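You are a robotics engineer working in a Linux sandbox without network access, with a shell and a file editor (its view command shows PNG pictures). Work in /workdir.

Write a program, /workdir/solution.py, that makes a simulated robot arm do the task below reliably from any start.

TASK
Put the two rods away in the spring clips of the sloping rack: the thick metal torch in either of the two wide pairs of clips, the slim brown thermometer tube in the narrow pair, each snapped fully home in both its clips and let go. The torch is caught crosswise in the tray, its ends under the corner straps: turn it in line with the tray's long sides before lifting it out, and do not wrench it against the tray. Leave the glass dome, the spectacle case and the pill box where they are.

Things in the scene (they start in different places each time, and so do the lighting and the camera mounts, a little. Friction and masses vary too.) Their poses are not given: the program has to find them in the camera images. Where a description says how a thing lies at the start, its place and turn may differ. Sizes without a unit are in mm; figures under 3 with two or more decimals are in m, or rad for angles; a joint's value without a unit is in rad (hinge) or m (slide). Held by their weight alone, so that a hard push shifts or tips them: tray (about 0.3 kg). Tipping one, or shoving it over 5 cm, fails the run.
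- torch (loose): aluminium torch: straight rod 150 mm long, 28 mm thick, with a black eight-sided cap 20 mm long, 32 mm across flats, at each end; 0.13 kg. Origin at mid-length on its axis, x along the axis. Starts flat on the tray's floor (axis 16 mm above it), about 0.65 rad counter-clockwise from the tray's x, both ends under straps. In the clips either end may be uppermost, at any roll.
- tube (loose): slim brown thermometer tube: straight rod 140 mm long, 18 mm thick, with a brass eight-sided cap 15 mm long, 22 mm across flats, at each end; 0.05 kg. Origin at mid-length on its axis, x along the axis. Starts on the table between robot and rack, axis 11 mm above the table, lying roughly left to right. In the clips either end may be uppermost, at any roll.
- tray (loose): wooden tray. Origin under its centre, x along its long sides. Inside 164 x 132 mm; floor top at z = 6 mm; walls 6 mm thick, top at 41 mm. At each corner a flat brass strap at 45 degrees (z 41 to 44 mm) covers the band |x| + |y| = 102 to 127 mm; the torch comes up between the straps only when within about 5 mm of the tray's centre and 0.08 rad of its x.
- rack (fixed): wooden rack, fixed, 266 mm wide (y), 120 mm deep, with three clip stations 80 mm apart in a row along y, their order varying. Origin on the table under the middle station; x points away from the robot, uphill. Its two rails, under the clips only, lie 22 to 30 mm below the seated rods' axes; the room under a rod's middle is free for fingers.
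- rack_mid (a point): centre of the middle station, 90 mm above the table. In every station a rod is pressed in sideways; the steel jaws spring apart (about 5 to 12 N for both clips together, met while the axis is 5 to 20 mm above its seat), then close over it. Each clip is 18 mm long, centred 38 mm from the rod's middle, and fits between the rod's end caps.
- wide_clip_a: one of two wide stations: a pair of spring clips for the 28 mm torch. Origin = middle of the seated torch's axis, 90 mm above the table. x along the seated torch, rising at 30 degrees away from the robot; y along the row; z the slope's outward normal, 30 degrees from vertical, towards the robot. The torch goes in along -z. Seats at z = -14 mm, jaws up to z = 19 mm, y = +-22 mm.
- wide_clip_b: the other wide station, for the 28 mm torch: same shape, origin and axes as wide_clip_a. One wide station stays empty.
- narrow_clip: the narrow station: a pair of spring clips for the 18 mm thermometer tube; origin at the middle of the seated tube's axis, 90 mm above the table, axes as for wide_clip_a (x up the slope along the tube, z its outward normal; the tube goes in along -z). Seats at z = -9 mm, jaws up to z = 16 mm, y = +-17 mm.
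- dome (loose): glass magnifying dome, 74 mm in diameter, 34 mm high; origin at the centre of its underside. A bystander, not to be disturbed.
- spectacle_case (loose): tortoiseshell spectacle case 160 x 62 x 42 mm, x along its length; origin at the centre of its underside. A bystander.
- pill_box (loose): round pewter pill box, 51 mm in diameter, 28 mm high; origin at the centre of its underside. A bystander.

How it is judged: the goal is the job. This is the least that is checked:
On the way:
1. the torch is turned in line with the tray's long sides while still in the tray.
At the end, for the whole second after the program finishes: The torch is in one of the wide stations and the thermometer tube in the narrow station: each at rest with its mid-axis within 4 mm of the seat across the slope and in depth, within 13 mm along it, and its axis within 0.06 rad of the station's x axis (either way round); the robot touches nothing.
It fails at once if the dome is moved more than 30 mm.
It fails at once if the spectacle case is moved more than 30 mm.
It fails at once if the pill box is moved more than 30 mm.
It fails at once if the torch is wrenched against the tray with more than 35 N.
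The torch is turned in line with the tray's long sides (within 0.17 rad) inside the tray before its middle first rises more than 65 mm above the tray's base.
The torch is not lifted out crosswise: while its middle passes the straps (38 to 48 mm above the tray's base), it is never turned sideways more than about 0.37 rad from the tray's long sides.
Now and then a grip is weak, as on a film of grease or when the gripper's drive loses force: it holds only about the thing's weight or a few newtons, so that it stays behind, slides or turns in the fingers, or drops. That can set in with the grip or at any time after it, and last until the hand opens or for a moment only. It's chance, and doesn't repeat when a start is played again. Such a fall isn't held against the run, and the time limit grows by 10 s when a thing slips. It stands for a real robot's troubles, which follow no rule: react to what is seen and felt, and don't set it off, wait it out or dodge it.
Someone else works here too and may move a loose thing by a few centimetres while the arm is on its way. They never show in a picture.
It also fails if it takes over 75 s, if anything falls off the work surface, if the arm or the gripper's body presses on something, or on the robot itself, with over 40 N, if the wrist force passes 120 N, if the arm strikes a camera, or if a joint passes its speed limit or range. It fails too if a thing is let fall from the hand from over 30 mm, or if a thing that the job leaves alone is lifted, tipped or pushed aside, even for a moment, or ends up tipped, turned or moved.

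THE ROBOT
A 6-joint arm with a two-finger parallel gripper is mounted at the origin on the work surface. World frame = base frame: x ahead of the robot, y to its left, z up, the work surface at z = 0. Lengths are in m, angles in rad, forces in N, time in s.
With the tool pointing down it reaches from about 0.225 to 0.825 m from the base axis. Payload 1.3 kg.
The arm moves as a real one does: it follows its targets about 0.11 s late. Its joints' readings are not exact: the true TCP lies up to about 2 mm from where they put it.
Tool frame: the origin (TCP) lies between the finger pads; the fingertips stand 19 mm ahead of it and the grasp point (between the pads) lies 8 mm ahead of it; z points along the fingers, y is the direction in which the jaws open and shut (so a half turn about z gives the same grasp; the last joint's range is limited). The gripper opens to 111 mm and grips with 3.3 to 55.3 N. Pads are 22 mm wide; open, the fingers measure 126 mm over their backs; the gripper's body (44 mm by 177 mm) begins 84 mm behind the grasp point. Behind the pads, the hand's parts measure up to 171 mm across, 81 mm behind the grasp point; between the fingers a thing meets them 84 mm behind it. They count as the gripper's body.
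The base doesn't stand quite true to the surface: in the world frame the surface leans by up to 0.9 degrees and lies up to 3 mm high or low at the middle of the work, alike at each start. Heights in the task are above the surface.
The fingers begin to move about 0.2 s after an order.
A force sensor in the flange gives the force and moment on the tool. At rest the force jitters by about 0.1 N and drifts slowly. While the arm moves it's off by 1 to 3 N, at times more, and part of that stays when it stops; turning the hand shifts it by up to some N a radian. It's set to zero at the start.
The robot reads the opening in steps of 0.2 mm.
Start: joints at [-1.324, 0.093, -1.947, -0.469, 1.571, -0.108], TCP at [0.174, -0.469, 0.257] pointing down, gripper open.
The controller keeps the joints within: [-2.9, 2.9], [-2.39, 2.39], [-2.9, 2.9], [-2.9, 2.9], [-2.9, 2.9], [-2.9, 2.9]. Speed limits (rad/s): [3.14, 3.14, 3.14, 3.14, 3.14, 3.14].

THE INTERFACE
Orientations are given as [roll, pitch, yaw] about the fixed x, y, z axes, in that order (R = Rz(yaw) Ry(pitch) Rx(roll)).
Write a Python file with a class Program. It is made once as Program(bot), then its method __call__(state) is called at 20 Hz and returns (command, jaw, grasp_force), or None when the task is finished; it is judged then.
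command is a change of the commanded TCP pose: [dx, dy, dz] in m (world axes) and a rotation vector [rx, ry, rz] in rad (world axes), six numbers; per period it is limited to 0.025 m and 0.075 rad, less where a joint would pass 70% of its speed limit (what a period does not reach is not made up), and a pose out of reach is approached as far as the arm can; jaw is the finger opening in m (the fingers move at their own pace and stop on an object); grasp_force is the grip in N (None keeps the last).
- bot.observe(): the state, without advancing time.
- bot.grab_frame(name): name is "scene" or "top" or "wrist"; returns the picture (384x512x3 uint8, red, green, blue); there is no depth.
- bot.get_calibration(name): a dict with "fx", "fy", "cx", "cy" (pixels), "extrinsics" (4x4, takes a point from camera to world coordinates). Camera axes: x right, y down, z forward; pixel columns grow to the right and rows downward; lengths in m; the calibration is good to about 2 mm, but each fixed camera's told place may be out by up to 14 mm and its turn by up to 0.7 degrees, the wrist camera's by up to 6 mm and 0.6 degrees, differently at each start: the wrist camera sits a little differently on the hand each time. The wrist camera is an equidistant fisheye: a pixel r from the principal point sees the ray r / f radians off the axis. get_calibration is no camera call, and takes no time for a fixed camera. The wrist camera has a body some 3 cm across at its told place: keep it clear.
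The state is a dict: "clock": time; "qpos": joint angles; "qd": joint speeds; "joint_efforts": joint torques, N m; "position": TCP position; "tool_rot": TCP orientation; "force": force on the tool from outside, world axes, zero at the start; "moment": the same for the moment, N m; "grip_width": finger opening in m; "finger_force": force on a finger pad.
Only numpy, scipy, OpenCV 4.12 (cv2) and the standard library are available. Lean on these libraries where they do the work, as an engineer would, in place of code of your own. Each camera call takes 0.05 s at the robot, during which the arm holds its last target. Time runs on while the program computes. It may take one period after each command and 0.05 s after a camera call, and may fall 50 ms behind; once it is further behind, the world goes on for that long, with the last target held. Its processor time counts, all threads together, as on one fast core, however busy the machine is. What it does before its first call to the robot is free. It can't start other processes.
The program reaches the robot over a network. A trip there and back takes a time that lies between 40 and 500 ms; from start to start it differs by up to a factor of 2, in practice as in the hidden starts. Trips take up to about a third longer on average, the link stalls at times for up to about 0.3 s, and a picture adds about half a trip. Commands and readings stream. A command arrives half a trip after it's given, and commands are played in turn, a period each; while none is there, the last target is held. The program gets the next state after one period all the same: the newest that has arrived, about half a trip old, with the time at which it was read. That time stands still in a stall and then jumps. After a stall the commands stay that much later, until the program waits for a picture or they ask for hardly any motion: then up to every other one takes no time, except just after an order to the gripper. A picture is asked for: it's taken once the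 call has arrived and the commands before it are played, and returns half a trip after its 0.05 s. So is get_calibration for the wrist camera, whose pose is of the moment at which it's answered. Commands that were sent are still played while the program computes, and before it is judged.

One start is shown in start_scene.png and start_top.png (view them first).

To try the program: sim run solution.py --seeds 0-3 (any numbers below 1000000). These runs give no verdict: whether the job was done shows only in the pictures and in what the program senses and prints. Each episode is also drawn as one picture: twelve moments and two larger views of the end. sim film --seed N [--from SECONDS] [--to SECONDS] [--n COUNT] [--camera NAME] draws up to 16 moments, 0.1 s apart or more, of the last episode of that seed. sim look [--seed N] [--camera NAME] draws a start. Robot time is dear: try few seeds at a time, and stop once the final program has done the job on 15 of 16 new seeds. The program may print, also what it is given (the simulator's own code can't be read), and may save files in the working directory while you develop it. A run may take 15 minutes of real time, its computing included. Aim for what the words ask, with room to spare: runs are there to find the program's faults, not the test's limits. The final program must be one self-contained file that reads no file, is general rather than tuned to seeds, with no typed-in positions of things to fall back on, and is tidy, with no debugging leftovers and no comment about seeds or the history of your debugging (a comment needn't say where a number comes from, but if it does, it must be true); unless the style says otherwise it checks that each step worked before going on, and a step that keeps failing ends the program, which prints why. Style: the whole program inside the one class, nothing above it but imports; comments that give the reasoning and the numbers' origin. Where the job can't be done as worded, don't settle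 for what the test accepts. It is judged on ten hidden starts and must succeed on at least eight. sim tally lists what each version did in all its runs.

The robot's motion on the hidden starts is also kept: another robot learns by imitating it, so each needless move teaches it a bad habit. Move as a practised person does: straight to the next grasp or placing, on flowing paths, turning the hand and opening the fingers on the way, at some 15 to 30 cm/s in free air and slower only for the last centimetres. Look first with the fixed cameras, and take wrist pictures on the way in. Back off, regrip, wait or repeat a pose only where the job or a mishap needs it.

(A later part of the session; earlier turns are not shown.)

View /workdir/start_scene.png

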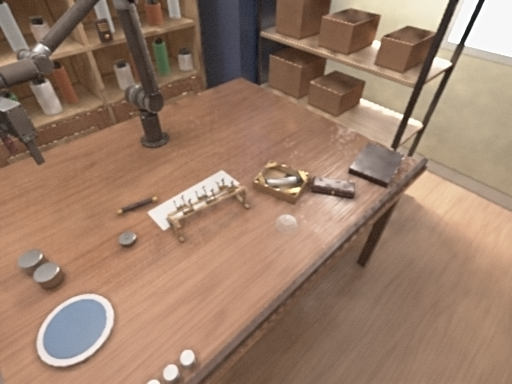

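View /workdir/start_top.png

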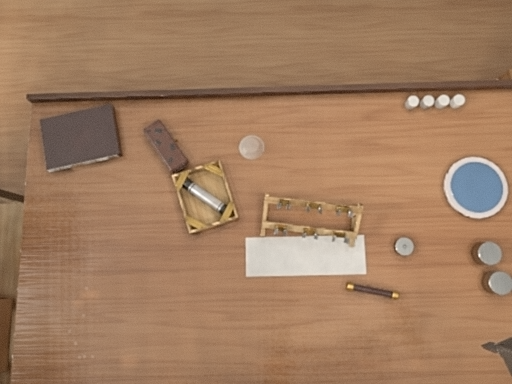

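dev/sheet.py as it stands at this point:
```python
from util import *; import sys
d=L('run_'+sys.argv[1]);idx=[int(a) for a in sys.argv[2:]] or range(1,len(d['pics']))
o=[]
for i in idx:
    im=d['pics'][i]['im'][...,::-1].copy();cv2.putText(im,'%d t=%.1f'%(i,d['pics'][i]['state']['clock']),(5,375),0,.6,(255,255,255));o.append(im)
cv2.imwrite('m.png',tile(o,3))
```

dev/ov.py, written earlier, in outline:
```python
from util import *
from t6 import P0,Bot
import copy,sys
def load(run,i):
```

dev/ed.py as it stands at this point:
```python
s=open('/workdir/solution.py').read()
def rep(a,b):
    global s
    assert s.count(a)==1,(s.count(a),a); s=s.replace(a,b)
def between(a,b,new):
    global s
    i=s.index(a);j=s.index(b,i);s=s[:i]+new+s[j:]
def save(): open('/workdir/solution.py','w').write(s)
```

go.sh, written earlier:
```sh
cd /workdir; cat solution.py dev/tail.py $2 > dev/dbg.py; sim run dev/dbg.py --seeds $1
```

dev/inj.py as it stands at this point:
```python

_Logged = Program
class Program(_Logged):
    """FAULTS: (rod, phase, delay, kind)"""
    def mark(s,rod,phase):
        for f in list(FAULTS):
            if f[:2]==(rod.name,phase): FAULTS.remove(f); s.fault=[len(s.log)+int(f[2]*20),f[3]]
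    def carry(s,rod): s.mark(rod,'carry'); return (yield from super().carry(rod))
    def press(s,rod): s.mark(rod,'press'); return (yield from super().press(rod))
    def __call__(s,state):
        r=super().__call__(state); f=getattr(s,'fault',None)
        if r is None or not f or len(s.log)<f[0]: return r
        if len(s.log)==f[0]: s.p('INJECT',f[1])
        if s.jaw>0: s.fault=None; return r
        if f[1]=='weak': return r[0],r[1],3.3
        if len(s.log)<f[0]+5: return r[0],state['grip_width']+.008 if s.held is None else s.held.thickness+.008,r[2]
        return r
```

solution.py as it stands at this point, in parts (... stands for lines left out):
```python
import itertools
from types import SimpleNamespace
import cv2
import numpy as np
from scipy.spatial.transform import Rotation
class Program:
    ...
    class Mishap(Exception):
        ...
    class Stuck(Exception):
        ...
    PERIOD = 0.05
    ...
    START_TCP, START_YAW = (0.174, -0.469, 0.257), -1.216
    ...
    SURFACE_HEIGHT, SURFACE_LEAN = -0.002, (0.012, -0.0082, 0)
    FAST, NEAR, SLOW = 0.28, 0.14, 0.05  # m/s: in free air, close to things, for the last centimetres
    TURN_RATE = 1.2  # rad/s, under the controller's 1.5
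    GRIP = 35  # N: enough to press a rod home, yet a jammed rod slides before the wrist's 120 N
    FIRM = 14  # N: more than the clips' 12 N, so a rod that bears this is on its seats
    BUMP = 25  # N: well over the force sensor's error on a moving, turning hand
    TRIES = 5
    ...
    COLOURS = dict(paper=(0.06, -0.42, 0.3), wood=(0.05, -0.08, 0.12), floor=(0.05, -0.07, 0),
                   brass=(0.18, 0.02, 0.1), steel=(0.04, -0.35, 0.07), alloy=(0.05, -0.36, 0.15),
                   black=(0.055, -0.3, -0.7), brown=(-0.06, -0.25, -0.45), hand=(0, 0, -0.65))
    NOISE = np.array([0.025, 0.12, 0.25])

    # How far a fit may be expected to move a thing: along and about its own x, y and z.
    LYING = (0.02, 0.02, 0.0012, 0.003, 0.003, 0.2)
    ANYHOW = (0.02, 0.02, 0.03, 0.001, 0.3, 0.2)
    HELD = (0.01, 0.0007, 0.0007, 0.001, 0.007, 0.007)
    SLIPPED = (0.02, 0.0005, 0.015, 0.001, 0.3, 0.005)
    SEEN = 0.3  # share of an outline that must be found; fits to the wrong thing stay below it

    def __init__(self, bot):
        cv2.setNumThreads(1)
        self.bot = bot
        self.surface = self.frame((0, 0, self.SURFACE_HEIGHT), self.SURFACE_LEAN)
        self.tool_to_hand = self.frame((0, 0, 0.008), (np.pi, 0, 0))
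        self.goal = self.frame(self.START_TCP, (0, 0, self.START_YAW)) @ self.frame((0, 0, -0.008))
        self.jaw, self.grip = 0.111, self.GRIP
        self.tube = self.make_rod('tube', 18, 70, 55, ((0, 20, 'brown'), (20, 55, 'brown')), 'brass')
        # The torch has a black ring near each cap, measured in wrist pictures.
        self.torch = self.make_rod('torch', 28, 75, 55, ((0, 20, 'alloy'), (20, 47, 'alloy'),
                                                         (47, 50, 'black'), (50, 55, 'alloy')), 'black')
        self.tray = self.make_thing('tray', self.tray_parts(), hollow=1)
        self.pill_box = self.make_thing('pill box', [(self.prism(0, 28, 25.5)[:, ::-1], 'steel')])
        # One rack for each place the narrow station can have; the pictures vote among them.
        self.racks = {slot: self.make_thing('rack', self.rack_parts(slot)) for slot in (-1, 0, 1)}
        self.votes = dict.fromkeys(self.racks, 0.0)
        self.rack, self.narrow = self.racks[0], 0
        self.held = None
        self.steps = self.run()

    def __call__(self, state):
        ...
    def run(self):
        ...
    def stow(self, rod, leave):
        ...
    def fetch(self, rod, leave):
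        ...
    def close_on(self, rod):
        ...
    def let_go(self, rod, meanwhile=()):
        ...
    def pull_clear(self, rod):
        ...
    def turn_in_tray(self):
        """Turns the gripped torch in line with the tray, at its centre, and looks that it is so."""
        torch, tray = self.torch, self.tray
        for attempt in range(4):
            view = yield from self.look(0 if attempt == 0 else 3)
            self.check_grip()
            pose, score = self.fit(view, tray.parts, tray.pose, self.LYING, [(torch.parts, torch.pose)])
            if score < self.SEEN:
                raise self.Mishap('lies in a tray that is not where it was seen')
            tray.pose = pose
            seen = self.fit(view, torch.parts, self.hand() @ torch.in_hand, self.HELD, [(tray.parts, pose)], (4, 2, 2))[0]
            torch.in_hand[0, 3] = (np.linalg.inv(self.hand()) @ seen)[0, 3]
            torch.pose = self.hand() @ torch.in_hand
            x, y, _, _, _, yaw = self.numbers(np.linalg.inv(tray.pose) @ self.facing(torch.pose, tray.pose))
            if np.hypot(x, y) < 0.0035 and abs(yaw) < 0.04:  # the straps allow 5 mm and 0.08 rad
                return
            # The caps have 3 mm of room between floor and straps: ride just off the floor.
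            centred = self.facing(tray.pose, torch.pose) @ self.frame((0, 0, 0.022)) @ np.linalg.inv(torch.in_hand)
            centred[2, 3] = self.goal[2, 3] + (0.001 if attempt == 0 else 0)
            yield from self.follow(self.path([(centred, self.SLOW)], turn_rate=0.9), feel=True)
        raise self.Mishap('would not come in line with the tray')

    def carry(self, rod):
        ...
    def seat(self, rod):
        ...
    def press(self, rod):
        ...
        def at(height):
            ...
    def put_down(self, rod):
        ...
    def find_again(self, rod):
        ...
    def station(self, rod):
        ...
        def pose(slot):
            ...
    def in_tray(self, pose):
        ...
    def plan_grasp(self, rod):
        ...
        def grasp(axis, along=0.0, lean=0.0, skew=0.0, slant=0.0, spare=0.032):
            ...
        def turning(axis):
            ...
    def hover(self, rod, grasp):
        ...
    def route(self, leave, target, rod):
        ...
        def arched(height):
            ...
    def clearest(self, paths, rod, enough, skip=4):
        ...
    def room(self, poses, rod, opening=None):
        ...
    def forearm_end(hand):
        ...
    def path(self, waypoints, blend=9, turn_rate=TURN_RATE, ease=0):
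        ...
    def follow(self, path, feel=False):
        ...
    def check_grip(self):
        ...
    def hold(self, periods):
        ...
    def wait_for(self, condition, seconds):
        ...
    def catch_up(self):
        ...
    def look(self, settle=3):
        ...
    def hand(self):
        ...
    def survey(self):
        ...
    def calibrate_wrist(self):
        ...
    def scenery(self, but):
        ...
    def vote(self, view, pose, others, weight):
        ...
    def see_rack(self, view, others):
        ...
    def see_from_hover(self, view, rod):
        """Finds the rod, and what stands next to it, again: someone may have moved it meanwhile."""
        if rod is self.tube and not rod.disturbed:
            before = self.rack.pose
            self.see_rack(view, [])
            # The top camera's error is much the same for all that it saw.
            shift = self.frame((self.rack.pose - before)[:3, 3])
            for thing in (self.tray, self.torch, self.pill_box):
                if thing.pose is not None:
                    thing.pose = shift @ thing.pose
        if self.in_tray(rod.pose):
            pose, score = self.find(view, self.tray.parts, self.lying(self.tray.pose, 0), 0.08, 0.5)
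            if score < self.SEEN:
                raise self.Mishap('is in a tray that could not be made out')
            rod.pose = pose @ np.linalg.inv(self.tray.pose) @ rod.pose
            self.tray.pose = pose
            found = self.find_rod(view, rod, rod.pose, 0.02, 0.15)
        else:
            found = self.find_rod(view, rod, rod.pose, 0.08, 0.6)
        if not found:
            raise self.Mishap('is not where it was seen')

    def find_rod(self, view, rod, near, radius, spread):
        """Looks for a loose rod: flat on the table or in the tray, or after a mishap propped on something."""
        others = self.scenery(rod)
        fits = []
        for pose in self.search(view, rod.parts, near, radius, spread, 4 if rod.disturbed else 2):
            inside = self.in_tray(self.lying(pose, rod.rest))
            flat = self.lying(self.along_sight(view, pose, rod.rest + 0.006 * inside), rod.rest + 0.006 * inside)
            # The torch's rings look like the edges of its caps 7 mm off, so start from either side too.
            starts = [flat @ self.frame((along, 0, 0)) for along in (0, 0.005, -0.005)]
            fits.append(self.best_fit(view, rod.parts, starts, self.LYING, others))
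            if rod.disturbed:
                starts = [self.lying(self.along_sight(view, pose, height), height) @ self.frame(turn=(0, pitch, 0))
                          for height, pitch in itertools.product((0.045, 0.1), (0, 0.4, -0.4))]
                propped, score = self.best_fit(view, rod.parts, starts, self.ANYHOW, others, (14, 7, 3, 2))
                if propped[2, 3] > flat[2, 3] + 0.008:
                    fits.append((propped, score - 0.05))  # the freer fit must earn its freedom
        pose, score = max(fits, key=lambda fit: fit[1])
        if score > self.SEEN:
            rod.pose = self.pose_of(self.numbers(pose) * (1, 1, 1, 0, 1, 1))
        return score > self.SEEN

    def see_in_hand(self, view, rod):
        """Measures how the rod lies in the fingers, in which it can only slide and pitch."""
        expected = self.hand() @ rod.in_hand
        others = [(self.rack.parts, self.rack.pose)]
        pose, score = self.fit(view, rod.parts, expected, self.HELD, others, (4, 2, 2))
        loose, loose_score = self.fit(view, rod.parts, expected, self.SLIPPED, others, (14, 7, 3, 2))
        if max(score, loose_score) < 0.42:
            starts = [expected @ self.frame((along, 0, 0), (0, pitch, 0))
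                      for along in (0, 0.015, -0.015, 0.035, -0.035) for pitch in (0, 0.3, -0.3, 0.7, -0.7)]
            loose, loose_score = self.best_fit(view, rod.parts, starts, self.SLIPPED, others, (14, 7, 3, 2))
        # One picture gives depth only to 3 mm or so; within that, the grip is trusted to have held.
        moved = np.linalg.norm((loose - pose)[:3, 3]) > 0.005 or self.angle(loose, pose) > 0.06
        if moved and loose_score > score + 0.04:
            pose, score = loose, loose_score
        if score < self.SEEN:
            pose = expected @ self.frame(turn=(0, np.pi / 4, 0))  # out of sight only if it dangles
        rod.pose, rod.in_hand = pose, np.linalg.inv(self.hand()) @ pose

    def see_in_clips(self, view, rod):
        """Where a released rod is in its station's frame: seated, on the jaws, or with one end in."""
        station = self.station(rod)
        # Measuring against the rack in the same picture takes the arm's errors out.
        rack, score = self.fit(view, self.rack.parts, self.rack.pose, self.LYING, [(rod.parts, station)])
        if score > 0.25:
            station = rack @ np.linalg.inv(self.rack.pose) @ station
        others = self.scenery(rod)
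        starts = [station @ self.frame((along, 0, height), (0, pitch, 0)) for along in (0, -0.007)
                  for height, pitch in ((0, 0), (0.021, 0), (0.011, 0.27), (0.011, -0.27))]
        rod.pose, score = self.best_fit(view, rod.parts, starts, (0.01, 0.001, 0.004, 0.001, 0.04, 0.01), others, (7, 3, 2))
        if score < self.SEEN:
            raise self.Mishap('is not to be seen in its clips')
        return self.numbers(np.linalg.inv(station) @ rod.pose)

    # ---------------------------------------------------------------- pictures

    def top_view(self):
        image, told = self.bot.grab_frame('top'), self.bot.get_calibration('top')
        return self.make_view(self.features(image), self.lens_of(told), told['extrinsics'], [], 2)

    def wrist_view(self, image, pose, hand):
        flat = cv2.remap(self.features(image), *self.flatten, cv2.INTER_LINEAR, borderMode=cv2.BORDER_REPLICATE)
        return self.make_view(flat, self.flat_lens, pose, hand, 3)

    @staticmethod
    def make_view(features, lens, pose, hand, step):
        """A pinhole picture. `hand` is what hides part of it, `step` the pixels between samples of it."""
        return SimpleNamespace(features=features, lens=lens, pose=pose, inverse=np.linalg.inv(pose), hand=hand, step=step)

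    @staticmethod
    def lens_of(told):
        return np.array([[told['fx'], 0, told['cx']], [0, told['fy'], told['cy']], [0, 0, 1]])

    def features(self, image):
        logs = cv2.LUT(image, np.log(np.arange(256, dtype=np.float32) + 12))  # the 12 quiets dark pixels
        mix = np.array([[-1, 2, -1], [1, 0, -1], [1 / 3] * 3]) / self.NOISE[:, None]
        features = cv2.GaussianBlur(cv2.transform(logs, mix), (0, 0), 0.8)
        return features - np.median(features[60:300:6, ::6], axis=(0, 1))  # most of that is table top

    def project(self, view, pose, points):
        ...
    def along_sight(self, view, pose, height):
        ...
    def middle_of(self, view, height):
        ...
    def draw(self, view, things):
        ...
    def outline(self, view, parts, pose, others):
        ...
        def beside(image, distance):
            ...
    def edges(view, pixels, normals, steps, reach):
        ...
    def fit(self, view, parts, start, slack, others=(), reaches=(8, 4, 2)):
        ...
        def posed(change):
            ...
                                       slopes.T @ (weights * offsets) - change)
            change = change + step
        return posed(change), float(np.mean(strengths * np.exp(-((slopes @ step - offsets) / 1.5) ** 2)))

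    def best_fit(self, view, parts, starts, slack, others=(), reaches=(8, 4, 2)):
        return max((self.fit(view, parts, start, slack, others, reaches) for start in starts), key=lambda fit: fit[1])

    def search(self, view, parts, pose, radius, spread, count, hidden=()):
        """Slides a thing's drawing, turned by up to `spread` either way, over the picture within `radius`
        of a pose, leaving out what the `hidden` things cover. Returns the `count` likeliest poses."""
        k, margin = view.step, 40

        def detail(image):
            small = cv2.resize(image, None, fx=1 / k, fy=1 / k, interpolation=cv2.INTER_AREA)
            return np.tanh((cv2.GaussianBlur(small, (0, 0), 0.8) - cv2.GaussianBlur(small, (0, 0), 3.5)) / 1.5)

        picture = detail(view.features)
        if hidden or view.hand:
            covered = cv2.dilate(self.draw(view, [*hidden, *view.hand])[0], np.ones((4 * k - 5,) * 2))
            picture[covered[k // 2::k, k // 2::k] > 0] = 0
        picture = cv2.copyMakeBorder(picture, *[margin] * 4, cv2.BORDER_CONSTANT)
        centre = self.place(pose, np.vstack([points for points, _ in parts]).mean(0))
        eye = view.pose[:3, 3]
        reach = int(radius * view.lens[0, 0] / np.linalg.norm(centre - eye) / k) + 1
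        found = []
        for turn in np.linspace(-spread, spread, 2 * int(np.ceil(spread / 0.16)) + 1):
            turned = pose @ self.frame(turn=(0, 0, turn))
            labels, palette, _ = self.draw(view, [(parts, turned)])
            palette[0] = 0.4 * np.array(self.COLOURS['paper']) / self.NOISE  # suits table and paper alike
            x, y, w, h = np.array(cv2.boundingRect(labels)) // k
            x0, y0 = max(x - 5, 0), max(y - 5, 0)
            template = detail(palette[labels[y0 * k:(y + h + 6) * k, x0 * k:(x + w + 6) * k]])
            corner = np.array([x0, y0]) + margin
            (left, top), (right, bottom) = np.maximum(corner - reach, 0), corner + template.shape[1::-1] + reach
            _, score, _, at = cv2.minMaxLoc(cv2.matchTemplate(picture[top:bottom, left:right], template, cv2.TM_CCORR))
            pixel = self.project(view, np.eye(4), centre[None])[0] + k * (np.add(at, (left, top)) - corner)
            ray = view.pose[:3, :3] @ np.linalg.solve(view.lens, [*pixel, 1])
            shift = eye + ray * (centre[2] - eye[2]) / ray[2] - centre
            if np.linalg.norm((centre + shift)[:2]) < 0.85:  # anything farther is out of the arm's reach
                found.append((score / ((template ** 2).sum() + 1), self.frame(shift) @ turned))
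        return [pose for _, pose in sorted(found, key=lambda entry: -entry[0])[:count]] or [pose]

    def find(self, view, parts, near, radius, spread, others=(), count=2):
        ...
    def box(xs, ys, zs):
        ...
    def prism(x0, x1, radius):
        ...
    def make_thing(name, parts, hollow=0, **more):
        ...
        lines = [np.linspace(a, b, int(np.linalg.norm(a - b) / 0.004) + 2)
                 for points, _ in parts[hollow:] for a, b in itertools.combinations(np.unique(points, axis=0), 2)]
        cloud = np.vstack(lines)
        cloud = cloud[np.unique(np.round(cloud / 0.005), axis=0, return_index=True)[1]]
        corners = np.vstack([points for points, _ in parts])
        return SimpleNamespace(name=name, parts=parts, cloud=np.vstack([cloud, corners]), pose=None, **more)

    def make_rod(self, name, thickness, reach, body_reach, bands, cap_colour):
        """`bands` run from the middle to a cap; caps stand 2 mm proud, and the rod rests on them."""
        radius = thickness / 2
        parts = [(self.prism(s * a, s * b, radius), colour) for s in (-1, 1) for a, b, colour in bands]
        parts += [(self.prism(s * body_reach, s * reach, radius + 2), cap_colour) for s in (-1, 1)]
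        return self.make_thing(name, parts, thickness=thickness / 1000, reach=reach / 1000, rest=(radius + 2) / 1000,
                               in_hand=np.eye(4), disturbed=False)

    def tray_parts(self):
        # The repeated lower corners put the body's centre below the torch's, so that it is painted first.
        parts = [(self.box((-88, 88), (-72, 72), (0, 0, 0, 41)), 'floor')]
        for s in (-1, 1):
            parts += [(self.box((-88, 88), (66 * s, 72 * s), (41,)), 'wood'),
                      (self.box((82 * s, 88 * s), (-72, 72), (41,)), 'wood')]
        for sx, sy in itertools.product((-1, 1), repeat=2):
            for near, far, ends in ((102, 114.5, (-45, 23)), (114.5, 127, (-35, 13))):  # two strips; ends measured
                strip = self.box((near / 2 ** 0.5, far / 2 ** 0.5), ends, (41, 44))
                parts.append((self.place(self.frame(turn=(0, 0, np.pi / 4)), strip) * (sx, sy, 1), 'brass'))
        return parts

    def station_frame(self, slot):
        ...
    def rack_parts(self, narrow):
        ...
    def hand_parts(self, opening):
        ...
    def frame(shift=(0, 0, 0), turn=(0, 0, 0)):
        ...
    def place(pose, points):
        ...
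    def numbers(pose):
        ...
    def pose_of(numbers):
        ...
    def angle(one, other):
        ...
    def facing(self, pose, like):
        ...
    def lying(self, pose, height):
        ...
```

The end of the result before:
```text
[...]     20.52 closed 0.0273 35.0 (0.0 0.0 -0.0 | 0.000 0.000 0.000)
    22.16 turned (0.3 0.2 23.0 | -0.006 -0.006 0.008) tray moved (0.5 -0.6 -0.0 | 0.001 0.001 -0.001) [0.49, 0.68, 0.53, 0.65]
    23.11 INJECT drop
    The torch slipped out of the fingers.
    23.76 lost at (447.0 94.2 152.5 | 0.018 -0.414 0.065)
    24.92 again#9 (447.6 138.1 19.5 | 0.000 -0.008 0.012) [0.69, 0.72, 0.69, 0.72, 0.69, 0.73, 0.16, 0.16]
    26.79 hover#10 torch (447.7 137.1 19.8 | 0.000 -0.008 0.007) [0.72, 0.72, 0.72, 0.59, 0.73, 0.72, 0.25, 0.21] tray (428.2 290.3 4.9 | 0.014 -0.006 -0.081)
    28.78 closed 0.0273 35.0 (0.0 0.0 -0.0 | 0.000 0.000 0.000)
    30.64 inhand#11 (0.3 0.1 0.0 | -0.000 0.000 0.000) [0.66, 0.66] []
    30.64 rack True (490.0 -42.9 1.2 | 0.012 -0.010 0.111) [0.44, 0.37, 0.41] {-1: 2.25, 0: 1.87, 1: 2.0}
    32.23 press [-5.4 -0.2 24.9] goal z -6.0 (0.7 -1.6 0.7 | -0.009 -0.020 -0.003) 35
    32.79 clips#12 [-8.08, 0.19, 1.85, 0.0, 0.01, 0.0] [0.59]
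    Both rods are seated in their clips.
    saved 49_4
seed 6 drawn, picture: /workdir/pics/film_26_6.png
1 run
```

```bash
cd /workdir/dev; python3 sheet.py 54_9 5 6 10 11 12 13 15 16 17; cp m.png m2.png; python3 - <<'E'
from ov import *
import glob
D=[]
for f in sorted(glob.glob('data/run_*')):
    r=f[9:-4];d=L('run_'+r)
    for i,p in enumerate(d['pics']):
        if p['in_hand'] is not None and p['state']['position'][2]>.11:
            p,v=load(r,i);D.append((r,v,P.hand(),p['in_hand'],p['state']['grip_width']<.02,[(P.rack.parts,P.rack.pose)]))
for tube,opts in ((True,((9,11),(8.7,11),(8.7,11.4),(8.4,11),(8.7,10.6))),(False,((14,16),(13.7,16),(14,16.4),(14.3,16.4)))):
  for r,c in opts:
    b=((0,20,'brown'),(20,55,'brown')) if tube else ((0,20,'alloy'),(20,47,'alloy'),(47,50,'black'),(50,55,'alloy'))
    m=[(P.prism(s*a,s*e,r),k) for s in(-1,1) for a,e,k in b]+[(P.prism(s*55,s*(70 if tube else 75),c),'brass' if tube else 'black') for s in(-1,1)]
    A=[]
    for n,v,H,ih,t,o in D:
        if t!=tube: continue
        s0=P.fit(v,m,H@ih,P.HELD,o,(4,2,2))[1];q,s=P.fit(v,m,H@ih,P.SLIPPED,o,(14,7,3,2));A.append(np.r_[pr(np.linalg.inv(H@ih)@q)[[0,1,2,4]],s0,s])
    print(tube,r,c,np.mean(A,0),np.std(A,0))
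    if (r,c)==opts[0]: print(np.array(A).T.round(2))
E
```

View /workdir/dev/m2.png

View /workdir/pics/film_24_5.png

```text
True 9 11 [ 0.3524 -0.1204 -3.0565 -0.0306  0.5847  0.6408] [1.307  0.1163 1.3671 0.03   0.0415 0.0574]
[[ 1.1   0.38 -2.52  0.28 -1.27  1.91  0.78  1.49 -0.45  0.14  2.02]
 [-0.16 -0.13 -0.16 -0.01 -0.14 -0.2  -0.21  0.05  0.   -0.   -0.37]
 [-2.66 -3.81 -6.82 -2.06 -2.47 -3.   -3.41 -1.9  -1.47 -2.6  -3.4 ]
 [-0.02 -0.04 -0.06 -0.04 -0.02 -0.05 -0.03  0.04 -0.03 -0.   -0.07]
 [ 0.61  0.54  0.56  0.6   0.55  0.65  0.65  0.57  0.61  0.54  0.55]
 [ 0.65  0.61  0.72  0.66  0.58  0.73  0.69  0.55  0.68  0.56  0.63]]
True 8.7 11 [ 0.4006  0.0405 -1.148  -0.0258  0.6549  0.6821] [1.2689 0.1123 1.4059 0.0272 0.0481 0.0603]
True 8.7 11.4 [ 0.3759  0.0043 -1.408  -0.0203  0.6552  0.6774] [1.2531 0.102  1.4627 0.03   0.0502 0.0557]
True 8.4 11 [ 0.4355  0.222   0.8589 -0.0215  0.631   0.6769] [1.1951 0.0921 1.5018 0.0281 0.0644 0.0642]
True 8.7 10.6 [ 0.3854  0.0582 -1.092  -0.0275  0.6358  0.6615] [1.2729 0.1056 1.3075 0.0252 0.0525 0.0597]
False 14 16 [ 0.3897 -0.0382  0.7547 -0.0071  0.6068  0.6111] [0.3501 0.1042 0.5166 0.0086 0.0931 0.0971]
[[ 0.34  0.29  0.56  0.19 -0.02  0.05  0.39  1.2   0.18  0.9   0.21]
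 [ 0.11  0.    0.14 -0.14 -0.07 -0.03 -0.06 -0.08 -0.13  0.06 -0.22]
 [ 0.19  1.54  0.14  0.61  0.33  1.34  1.02  1.53  0.5   0.2   0.89]
 [ 0.   -0.   -0.02 -0.01 -0.   -0.   -0.   -0.02 -0.    0.   -0.01]
 [ 0.66  0.66  0.38  0.71  0.66  0.68  0.65  0.57  0.63  0.49  0.57]
 [ 0.66  0.68  0.37  0.71  0.66  0.7   0.66  0.59  0.63  0.49  0.57]]
False 13.7 16 [ 0.0688 -0.0775  1.7039  0.0006  0.5884  0.5954] [0.8942 0.109  0.5236 0.0117 0.094  0.1117]
False 14 16.4 [ 0.3471 -0.0315  0.8125 -0.003   0.6113  0.6107] [0.3728 0.1018 0.4437 0.0065 0.0986 0.0987]
False 14.3 16.4 [ 0.3771 -0.0535 -0.0098 -0.0083  0.6171  0.6138] [0.3985 0.0702 0.611  0.0125 0.1044 0.1038]
```

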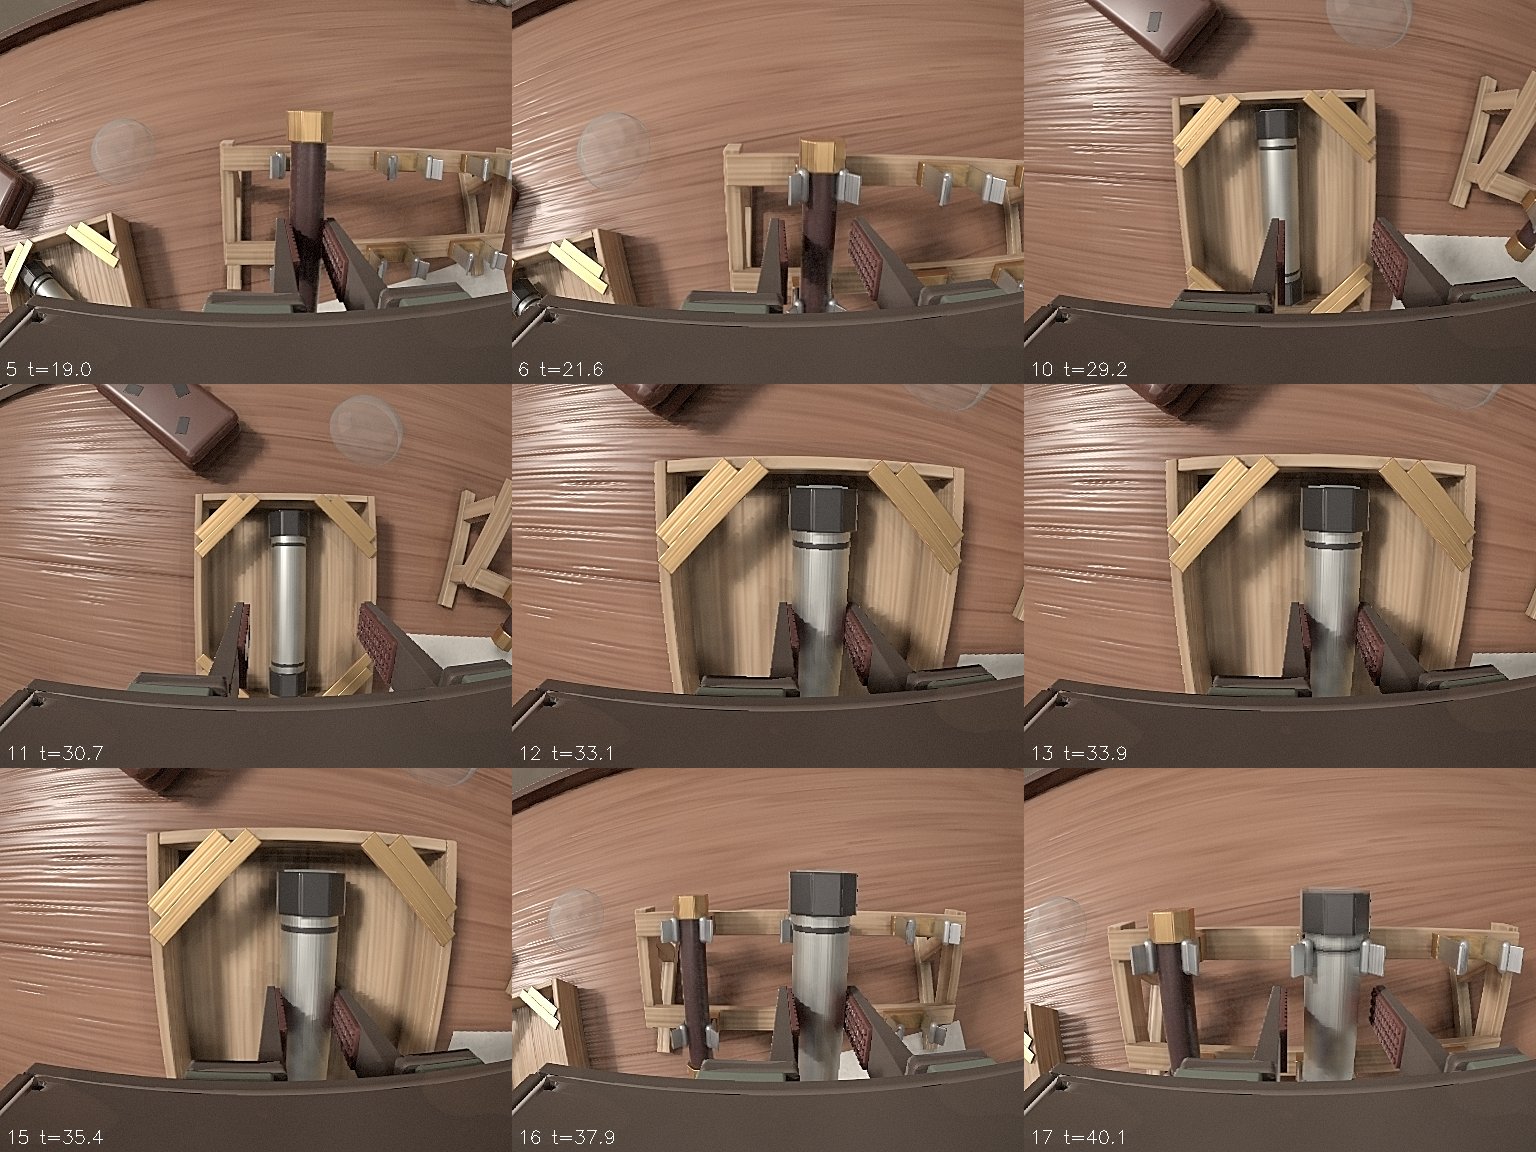

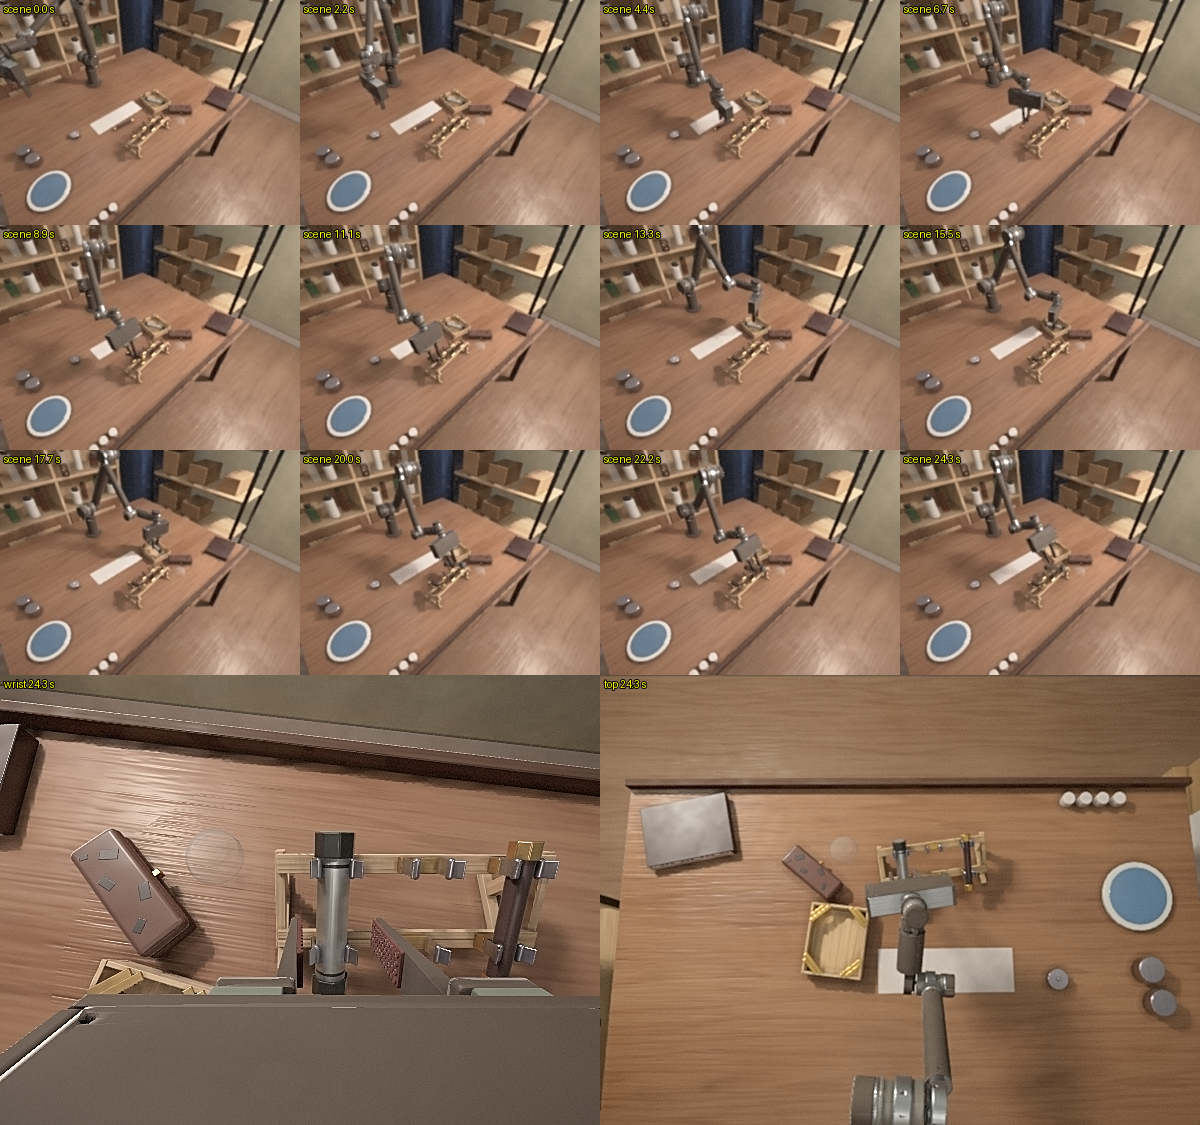

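```bash
cd /workdir/dev; python3 - <<'E'
from ed import *
rep("""        self.tube = self.make_rod('tube', 18, 70, 55, ((0, 20, 'brown'), (20, 55, 'brown')), 'brass')
        # The torch has a black ring near each cap, measured in wrist pictures.
        self.torch = self.make_rod('torch', 28, 75, 55, ((0, 20, 'alloy'), (20, 47, 'alloy'),
                                                         (47, 50, 'black'), (50, 55, 'alloy')), 'black')
""","""        # Measured in wrist pictures: the radii at which the rods' edges show, and the torch's black rings.
        self.tube = self.make_rod('tube', 140, 18, 8.6, ((0, 20, 'brown'), (20, 55, 'brown')), 'brass')
        self.torch = self.make_rod('torch', 150, 28, 14.2, ((0, 20, 'alloy'), (20, 47, 'alloy'),
                                                            (47, 50, 'black'), (50, 55, 'alloy')), 'black')
""")
between("    def make_rod(","    def tray_parts",'''    def make_rod(self, name, length, thickness, seen_radius, bands, cap_colour):
        """`bands` run from the middle to a cap, 55 mm out. The caps stand 2 mm proud, and the rod rests on them."""
        rest = thickness / 2 + 2
        parts = [(self.prism(s * a, s * b, seen_radius), colour) for s in (-1, 1) for a, b, colour in bands]
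        parts += [(self.prism(s * 55, s * length / 2, rest), cap_colour) for s in (-1, 1)]
        return self.make_thing(name, parts, thickness=thickness / 1000, reach=length / 2000, rest=rest / 1000,
                               in_hand=np.eye(4), disturbed=False)

''')
rep('''    def search(self''','''    def fit_rod(self, view, rod, starts, slack, others, reaches=(8, 4, 2)):
        """A rod's ends, caps and rings are edges a few millimetres apart that a fit can mistake for one
        another, so the best fit is tried again from either side along its axis."""
        first = self.best_fit(view, rod.parts, starts, slack, others, reaches)
        starts = [first[0] @ self.frame((along, 0, 0)) for along in (0.0035, -0.0035, 0.007, -0.007)]
        again = self.best_fit(view, rod.parts, starts, slack, others, (3, 2))
        return max(first, again, key=lambda fit: fit[1])

    def search(self''')
rep("seen = self.fit(view, torch.parts, self.hand() @ torch.in_hand, self.HELD, [(tray.parts, pose)], (4, 2, 2))[0]","seen, _ = self.fit_rod(view, torch, [self.hand() @ torch.in_hand], self.HELD, [(tray.parts, pose)], (4, 2))")
between("        others = self.scenery(rod)\n        fits = []","    def see_in_clips",'''        others = self.scenery(rod)
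        places = self.search(view, rod.parts, near, radius, spread, 4 if rod.disturbed else 2)

        def level(place, height):
            return self.lying(self.along_sight(view, place, height), height)

        flat = [level(place, rod.rest + 0.006 * self.in_tray(level(place, rod.rest))) for place in places]
        pose, score = self.fit_rod(view, rod, flat, self.LYING, others, (10, 5, 2))
        if rod.disturbed and score < 0.55:
            starts = [level(place, height) @ self.frame(turn=(0, pitch, 0))
                      for place in places[:3] for height in (0.045, 0.1) for pitch in (0, 0.4, -0.4)]
            propped, propped_score = self.fit_rod(view, rod, starts, self.ANYHOW, others, (14, 7, 3, 2))
            if propped_score > score + 0.06:  # the freer fit must earn its freedom
                pose, score = propped, propped_score
        if score > self.SEEN:
            rod.pose = self.pose_of(self.numbers(pose) * (1, 1, 1, 0, 1, 1))
        return score > self.SEEN

    def see_in_hand(self, view, rod):
        """Measures how the rod lies in the fingers, in which it can only slide and pitch."""
        expected = self.hand() @ rod.in_hand
        others = [(self.rack.parts, self.rack.pose)]
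        pose, score = self.fit_rod(view, rod, [expected], self.HELD, others, (4, 2))
        if score < 0.55:
            starts = [expected @ self.frame((along, 0, 0), (0, pitch, 0))
                      for along in (0, 0.015, -0.015, 0.035, -0.035) for pitch in (0, 0.3, -0.3, 0.7, -0.7)]
            starts = starts if score < 0.42 else starts[:1]
            slipped, slipped_score = self.fit_rod(view, rod, starts, self.SLIPPED, others, (14, 7, 3, 2))
            if slipped_score > score + 0.08:
                pose, score = slipped, slipped_score
        if score < self.SEEN:
            pose = expected @ self.frame(turn=(0, np.pi / 4, 0))  # out of sight only if it dangles
        rod.pose, rod.in_hand = pose, np.linalg.inv(self.hand()) @ pose

''')
between("        starts = [station @ self.frame((along, 0, height)","        if score < self.SEEN:\n            raise self.Mishap('is not to be seen in",'''        starts = [station @ self.frame((-0.007, 0, height), (0, pitch, 0))
                  for height, pitch in ((0, 0), (0.021, 0), (0.011, 0.27), (0.011, -0.27))]
        rod.pose, score = self.fit_rod(view, rod, starts, self.CLIPPED, others)
''')
rep("    SEEN = 0.3","    CLIPPED = (0.01, 0.001, 0.003, 0.001, 0.04, 0.01)\n    SEEN = 0.3")
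save()
E
cat > t8.py <<'E'
from ov import *
import glob,time
for i in (10,11):
    p,v=load('54_9',i);P.torch.disturbed=True;t=time.time()
    print(P.find_rod(v,P.torch,P.lying(P.hand(),.016),.25,np.pi/2) if i==10 else P.find_rod(v,P.torch,P.torch.pose,.08,.6),pr(np.linalg.inv(P.tray.pose)@P.torch.pose),time.time()-t)
for i in (12,13,14,15):
    p,v=load('54_9',i);q,s=P.fit_rod(v,P.torch,[P.hand()@p['in_hand']],P.HELD,[(P.tray.parts,P.tray.pose)],(4,2));print(pr(p['in_hand']),pr(np.linalg.inv(P.hand())@q),s)
E
python3 t8.py
python3 - <<'E'
s=open('inj.py').read()
s=s.replace("        if f[1]=='weak'","        if f[1]=='loose': return r[0],s.held.thickness+.0015,r[2]\n        if f[1]=='weak'");open('inj.py','w').write(s)
E
mk(){ (echo "FAULTS=$1"; cat inj.py) > f.py; }
mk "[('tube','press',0.5,'loose'),('torch','press',0.5,'loose')]"; bash go.sh 7 dev/f.py
mk "[('tube','carry',2.0,'drop'),('torch','carry',0.45,'drop')]"; bash go.sh 8 dev/f.py
mk "[('torch','carry',1.3,'drop')]"; bash go.sh 9 dev/f.py
```

```text
True [-0.339 -4.111 21.249 -0.011 -0.    -0.   ] 0.2204265594482422
True [ 0.061 -2.333 22.561 -0.011 -0.001  0.002] 0.32755255699157715
[0. 0. 0. 0. 0. 0.] [-4.326  0.399 -0.321  0.     0.    -0.003] 0.6293331325985836
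[1.656 0.    0.    0.    0.    0.   ] [-4.283  0.397 -0.252  0.     0.    -0.002] 0.6386777775245474
[3.485 0.    0.    0.    0.    0.   ] [-4.336  0.313 -0.295  0.     0.    -0.003] 0.6531447041011161
[3.359 0.    0.    0.    0.    0.   ] [-4.38   0.318 -0.293  0.    -0.    -0.004] 0.7077086461110718
seed 7: ran (43.74 s, 2.45 s of it while the program computed)
  peaks (forces smoothed over 0.04 s; joint_speed as a share of its limit): {'wrist_N': 25.16, 'joint_speed': 0.51}
  printed:
    0.47 survey rack (517.7 -163.5 0.3 | 0.012 -0.008 0.023) 1 tube (435.4 -150.7 10.7 | -0.003 -0.014 1.201) tray (400.7 269.2 4.5 | 0.013 -0.006 -0.196) [0.86, 0.59, 0.5, 0.83, 0.77]
    3.39 hover#1 tube (433.9 -146.3 10.6 | 0.000 -0.014 1.190) [0.61, 0.82, 0.82] rack (516.5 -160.6 1.0 | 0.011 -0.009 0.015)
    5.30 closed 0.0172 35.0 (-0.0 0.0 -4.6 | 0.000 0.000 0.000)
    The tube slipped out of the fingers.
    5.95 lost at (416.7 -145.0 26.1 | 0.080 0.016 -1.949)
    7.57 again#2 (418.9 -143.2 10.5 | 0.000 0.014 -1.952) [0.78, 0.79]
    8.75 hover#3 tube (418.8 -142.9 10.5 | 0.000 0.014 -1.952) [0.81, 0.8] rack (516.5 -160.6 1.0 | 0.011 -0.009 0.015)
    10.54 closed 0.0172 35.0 (-0.0 0.0 -4.6 | 0.000 0.000 0.000)
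    13.79 inhand#4 (0.5 0.1 -4.6 | 0.000 -0.001 -0.001) [0.5, 0.57] [0.75, 0.74]
    13.79 rack True (514.6 -159.1 -1.4 | 0.013 -0.008 0.016) [0.51, 0.46, 0.56] {-1: 2.68, 0: 2.55, 1: 2.99}
    14.31 INJECT loose
    15.46 press [-0.1  0.6  0.1] goal z -6.0 (-2.0 0.3 -5.5 | 0.001 0.000 -0.001) 0
    16.12 press [0.3 0.3 0.7] goal z -10.0 (-2.0 0.2 -9.4 | 0.000 -0.000 0.000) 0
    The tube is not to be seen in its clips.
    16.73 lost at (508.8 -79.3 92.2 | 0.014 -0.531 0.012)
    18.40 again#6 (395.1 -81.1 11.2 | 0.000 -0.008 0.002) [0.59, 0.58]
    19.92 hover#7 tube (395.5 -81.2 11.0 | -0.000 -0.008 -0.015) [0.7, 0.7] rack (514.6 -159.1 -1.4 | 0.013 -0.008 0.016)
    21.70 closed 0.0172 35.0 (0.0 0.0 -3.2 | 0.000 0.000 0.000)
    23.67 inhand#8 (-0.2 0.1 -3.2 | 0.000 -0.001 -0.001) [0.49, 0.53] [0.68, 0.71]
    23.67 rack True (516.3 -159.5 -0.3 | 0.013 -0.008 0.015) [0.53, 0.49, 0.58] {-1: 3.75, 0: 3.54, 1: 4.14}
    25.23 press [-6.4  3.4 24.9] goal z -6.0 (0.6 -1.3 0.5 | -0.000 -0.021 -0.002) 35
    25.83 clips#9 [-10.07, -0.21, 0.43, 0.0, -0.02, -0.0] [0.65, 0.52]
    28.59 hover#10 torch (396.8 274.3 27.1 | 0.000 -0.013 0.500) [0.48, 0.73, 0.73] tray (397.5 273.4 5.0 | 0.013 -0.006 -0.170)
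    30.41 closed 0.0273 35.0 (-0.0 0.0 -0.0 | 0.000 0.000 0.000)
    32.14 turned (-1.6 1.5 22.8 | 0.002 0.001 0.006) tray moved (0.5 -0.5 -0.2 | 0.001 0.001 -0.004) [0.37, 0.32, 0.37, 0.42]
    35.22 inhand#13 (0.1 -0.0 0.0 | 0.000 -0.000 -0.002) [0.28, 0.35] [0.71, 0.35]
    35.22 rack True (516.6 -157.1 0.6 | 0.014 -0.009 0.020) [0.49, 0.54, 0.61] {-1: 4.73, 0: 4.61, 1: 5.36}
    35.72 INJECT loose
    36.78 press [ 0.7 -1.1  3.1] goal z -6.0 (-2.2 -1.6 -5.0 | -0.004 0.000 -0.003) 1
    37.45 press [ 0.1 -2.2  3.2] goal z -10.0 (-2.2 -0.1 -9.5 | -0.001 0.001 0.000) 1
    The torch is not to be seen in its clips.
    38.07 lost at (516.5 -151.5 89.5 | 0.021 -0.534 0.022)
    Stopped: the torch is nowhere to be seen.
    saved 52_16
seed 7 drawn, picture: /workdir/pics/film_27_7.png
1 run
seed 8: ran (40.7 s, 2.08 s of it while the program computed)
  peaks (forces smoothed over 0.04 s; joint_speed as a share of its limit): {'wrist_N': 22.4, 'joint_speed': 0.4}; upsets: ['tube was moved 16 mm at 2.3 s']
  printed:
    0.43 survey rack (636.9 -113.3 1.9 | 0.012 -0.008 -0.045) 1 tube (459.3 -191.8 10.5 | -0.005 -0.014 1.291) tray (428.6 251.2 4.5 | 0.011 -0.010 0.143) [0.88, 0.48, 0.47, 0.82, 0.84]
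    3.32 hover#1 tube (468.4 -166.9 10.0 | 0.000 -0.014 1.291) [0.51, 0.65, 0.66] rack (636.2 -104.9 1.7 | 0.013 -0.008 -0.040)
    5.16 closed 0.0174 35.1 (-0.0 0.0 -3.5 | 0.000 0.000 0.000)
    7.11 INJECT drop
    The tube slipped out of the fingers.
    8.10 lost at (608.1 -26.0 143.5 | 0.013 -0.530 -0.049)
    11.70 again#3 (534.3 16.6 13.6 | 0.000 0.006 -1.056) [0.19, 0.21, 0.2, 0.19, 0.7, 0.72]
    14.06 hover#4 tube (528.7 29.8 13.5 | -0.000 0.006 -1.055) [0.52, 0.52, 0.55, 0.54] rack (636.2 -104.9 1.7 | 0.013 -0.008 -0.040)
    16.02 closed 0.0174 35.1 (0.0 0.0 -3.1 | 0.000 0.000 0.000)
    18.37 inhand#5 (1.2 -0.1 -3.0 | -0.000 -0.001 -0.002) [0.43, 0.5] [0.66, 0.61]
    18.37 rack True (633.2 -102.7 0.8 | 0.014 -0.007 -0.034) [0.46, 0.42, 0.5] {-1: 2.31, 0: 2.35, 1: 2.55}
    19.98 press [-4.1 -0.5 16.5] goal z -6.0 (1.5 -1.8 -1.5 | -0.003 -0.013 -0.001) 35
    20.57 clips#6 [-8.5, -0.5, 0.29, 0.0, -0.01, -0.0] [0.63, 0.52]
    23.19 hover#7 torch (425.3 256.7 26.7 | 0.000 -0.014 0.808) [0.55, 0.68, 0.69] tray (423.6 257.5 4.4 | 0.011 -0.010 0.168)
    24.95 closed 0.0275 35.1 (-0.0 0.0 0.0 | 0.000 0.000 0.000)
    26.63 turned (0.5 -0.9 22.8 | -0.003 -0.002 0.001) tray moved (0.6 -0.4 0.0 | 0.001 0.001 -0.002) [0.29, 0.26, 0.35, 0.38]
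    27.03 INJECT drop
    The torch slipped out of the fingers.
    27.73 lost at (453.7 198.5 100.9 | 0.021 -0.094 0.133)
    28.93 again#10 (417.6 257.4 26.3 | -0.000 -0.010 0.155) [0.6, 0.6]
    30.48 hover#11 torch (417.6 256.4 27.5 | 0.000 -0.009 0.153) [0.6, 0.66, 0.66] tray (424.2 257.5 5.0 | 0.011 -0.010 0.167)
    32.25 closed 0.0275 35.1 (-0.0 0.0 0.0 | 0.000 0.000 0.000)
    33.33 turned (-1.4 -0.3 23.8 | -0.002 0.002 -0.004) tray moved (0.2 -0.3 -0.6 | 0.001 0.000 0.002) [0.3, 0.26, 0.3, 0.37]
    36.23 inhand#14 (0.1 0.0 -0.1 | 0.000 0.000 -0.002) [0.26, 0.34] [0.68, 0.37]
    36.23 rack True (634.0 -100.7 2.2 | 0.014 -0.008 -0.031) [0.42, 0.47, 0.54] {-1: 3.16, 0: 3.29, 1: 3.63}
    37.78 press [-5.6  0.5 22.7] goal z -6.0 (3.0 -3.5 0.7 | -0.010 -0.018 -0.001) 35
    38.39 clips#15 [-8.53, -0.65, 0.7, -0.0, 0.02, -0.0] [0.58, 0.32]
    Both rods are seated in their clips.
    saved 63_10
seed 8 drawn, picture: /workdir/pics/film_28_8.png
1 run
seed 9: ran (48.22 s, 5.08 s of it while the program computed)
  peaks (forces smoothed over 0.04 s; joint_speed as a share of its limit): {'wrist_N': 22.19, 'joint_speed': 0.42}; upsets: ['tube was moved 22 mm at 2.6 s']
  printed:
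    0.51 survey rack (687.1 -58.0 3.0 | 0.011 -0.009 0.113) -1 tube (448.4 -56.8 12.0 | -0.006 -0.013 1.400) tray (544.4 163.2 4.4 | 0.011 -0.010 0.161) [0.85, 0.39, 0.53, 0.78, 0.42]
    3.75 rack False (687.1 -58.0 3.0 | 0.011 -0.009 0.113) [0.76, 0.77, 0.42] {-1: 0.43, 0: 0.39, 1: 0.39}
    3.75 hover#1 tube (415.0 -71.6 11.8 | 0.000 -0.013 1.399) [0.47, 0.48] rack (687.1 -58.0 3.0 | 0.011 -0.009 0.113)
    5.69 closed 0.0172 35.0 (0.0 0.0 -2.5 | 0.000 0.000 0.000)
    8.72 inhand#2 (-0.1 0.1 -2.4 | 0.000 -0.001 -0.002) [0.36, 0.44] [0.54, 0.5, 0.57, 0.49]
    8.72 rack True (673.8 -60.1 3.8 | 0.012 -0.009 0.109) [0.39, 0.31, 0.31] {-1: 1.21, 0: 1.01, 1: 1.02}
    10.38 press [-2.4  2.1 11.1] goal z -6.0 (0.6 -0.9 -2.3 | 0.003 -0.011 -0.001) 35
    11.05 press [-4.7  4.7 21.6] goal z -10.0 (3.8 -2.1 -2.5 | 0.005 -0.023 -0.005) 35
    11.68 clips#3 [-9.1, -0.32, 0.64, 0.0, 0.01, -0.0] [0.5, 0.47]
    14.30 hover#4 torch (533.4 166.5 26.3 | 0.000 -0.014 0.838) [0.49, 0.44, 0.47] tray (532.7 165.3 4.4 | 0.011 -0.010 0.162)
    16.18 closed 0.0273 35.0 (-0.0 0.0 0.0 | 0.000 0.000 0.000)
    17.99 turned (-0.3 1.5 22.2 | -0.000 -0.001 0.002) tray moved (0.5 -0.4 0.3 | 0.001 -0.001 0.002) [0.24, 0.23, 0.31, 0.33]
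    19.30 INJECT drop
    The torch slipped out of the fingers.
    20.18 lost at (635.7 12.7 143.5 | 0.011 -0.533 0.100)
    23.96 again#8 (610.6 16.9 19.2 | 0.000 -0.009 0.065) [0.18, 0.2, 0.16, 0.17, 0.41, 0.42, 0.39, 0.38]
    26.82 hover#9 torch (610.6 16.9 19.2 | 0.000 -0.009 0.065) [0.18, 0.22, 0.24, 0.19] tray (533.3 164.9 4.7 | 0.011 -0.012 0.163)
    The torch is not where it was seen.
    26.82 lost at (599.2 16.0 136.4 | -0.000 -0.008 0.064)
    28.38 again#10 (480.9 -38.3 17.5 | 0.000 -0.012 1.569) [0.33, 0.37, 0.39, 0.4]
    31.05 hover#11 torch (396.6 -74.0 16.4 | 0.000 -0.012 1.566) [0.32, 0.34, 0.38, 0.37] tray (533.3 164.9 4.7 | 0.011 -0.012 0.163)
    The torch was not between the fingers.
    34.38 lost at (396.2 -74.1 16.9 | -0.000 -0.012 1.565)
    38.70 again#12 (610.5 16.9 19.2 | 0.000 -0.009 0.058) [0.09, 0.1, 0.11, 0.13, 0.44, 0.44, 0.37, 0.38]
    41.52 hover#13 torch (610.5 16.9 19.2 | 0.000 -0.009 0.058) [0.18, 0.23, 0.23, 0.18] tray (533.3 164.9 4.7 | 0.011 -0.012 0.163)
    The torch is not where it was seen.
    41.52 lost at (599.6 16.1 136.3 | -0.000 -0.009 0.057)
    43.04 again#14 (551.3 108.9 51.5 | 0.000 0.469 0.305) [0.18, 0.22, 0.31, 0.39]
    44.92 hover#15 torch (551.3 108.9 51.5 | 0.000 0.469 0.305) [0.08, 0.08, 0.11, 0.14] tray (533.3 164.9 4.7 | 0.011 -0.012 0.163)
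    The torch is not where it was seen.
    44.92 lost at (507.6 95.1 151.8 | 0.000 0.069 0.305)
    46.42 again#16 (477.7 -65.2 17.2 | 0.000 -0.012 1.567) [0.3, 0.31, 0.31, 0.32]
    Stopped: the torch was not seated in 5 tries.
    saved 67_6
seed 9 drawn, picture: /workdir/pics/film_29_9.png
1 run
```

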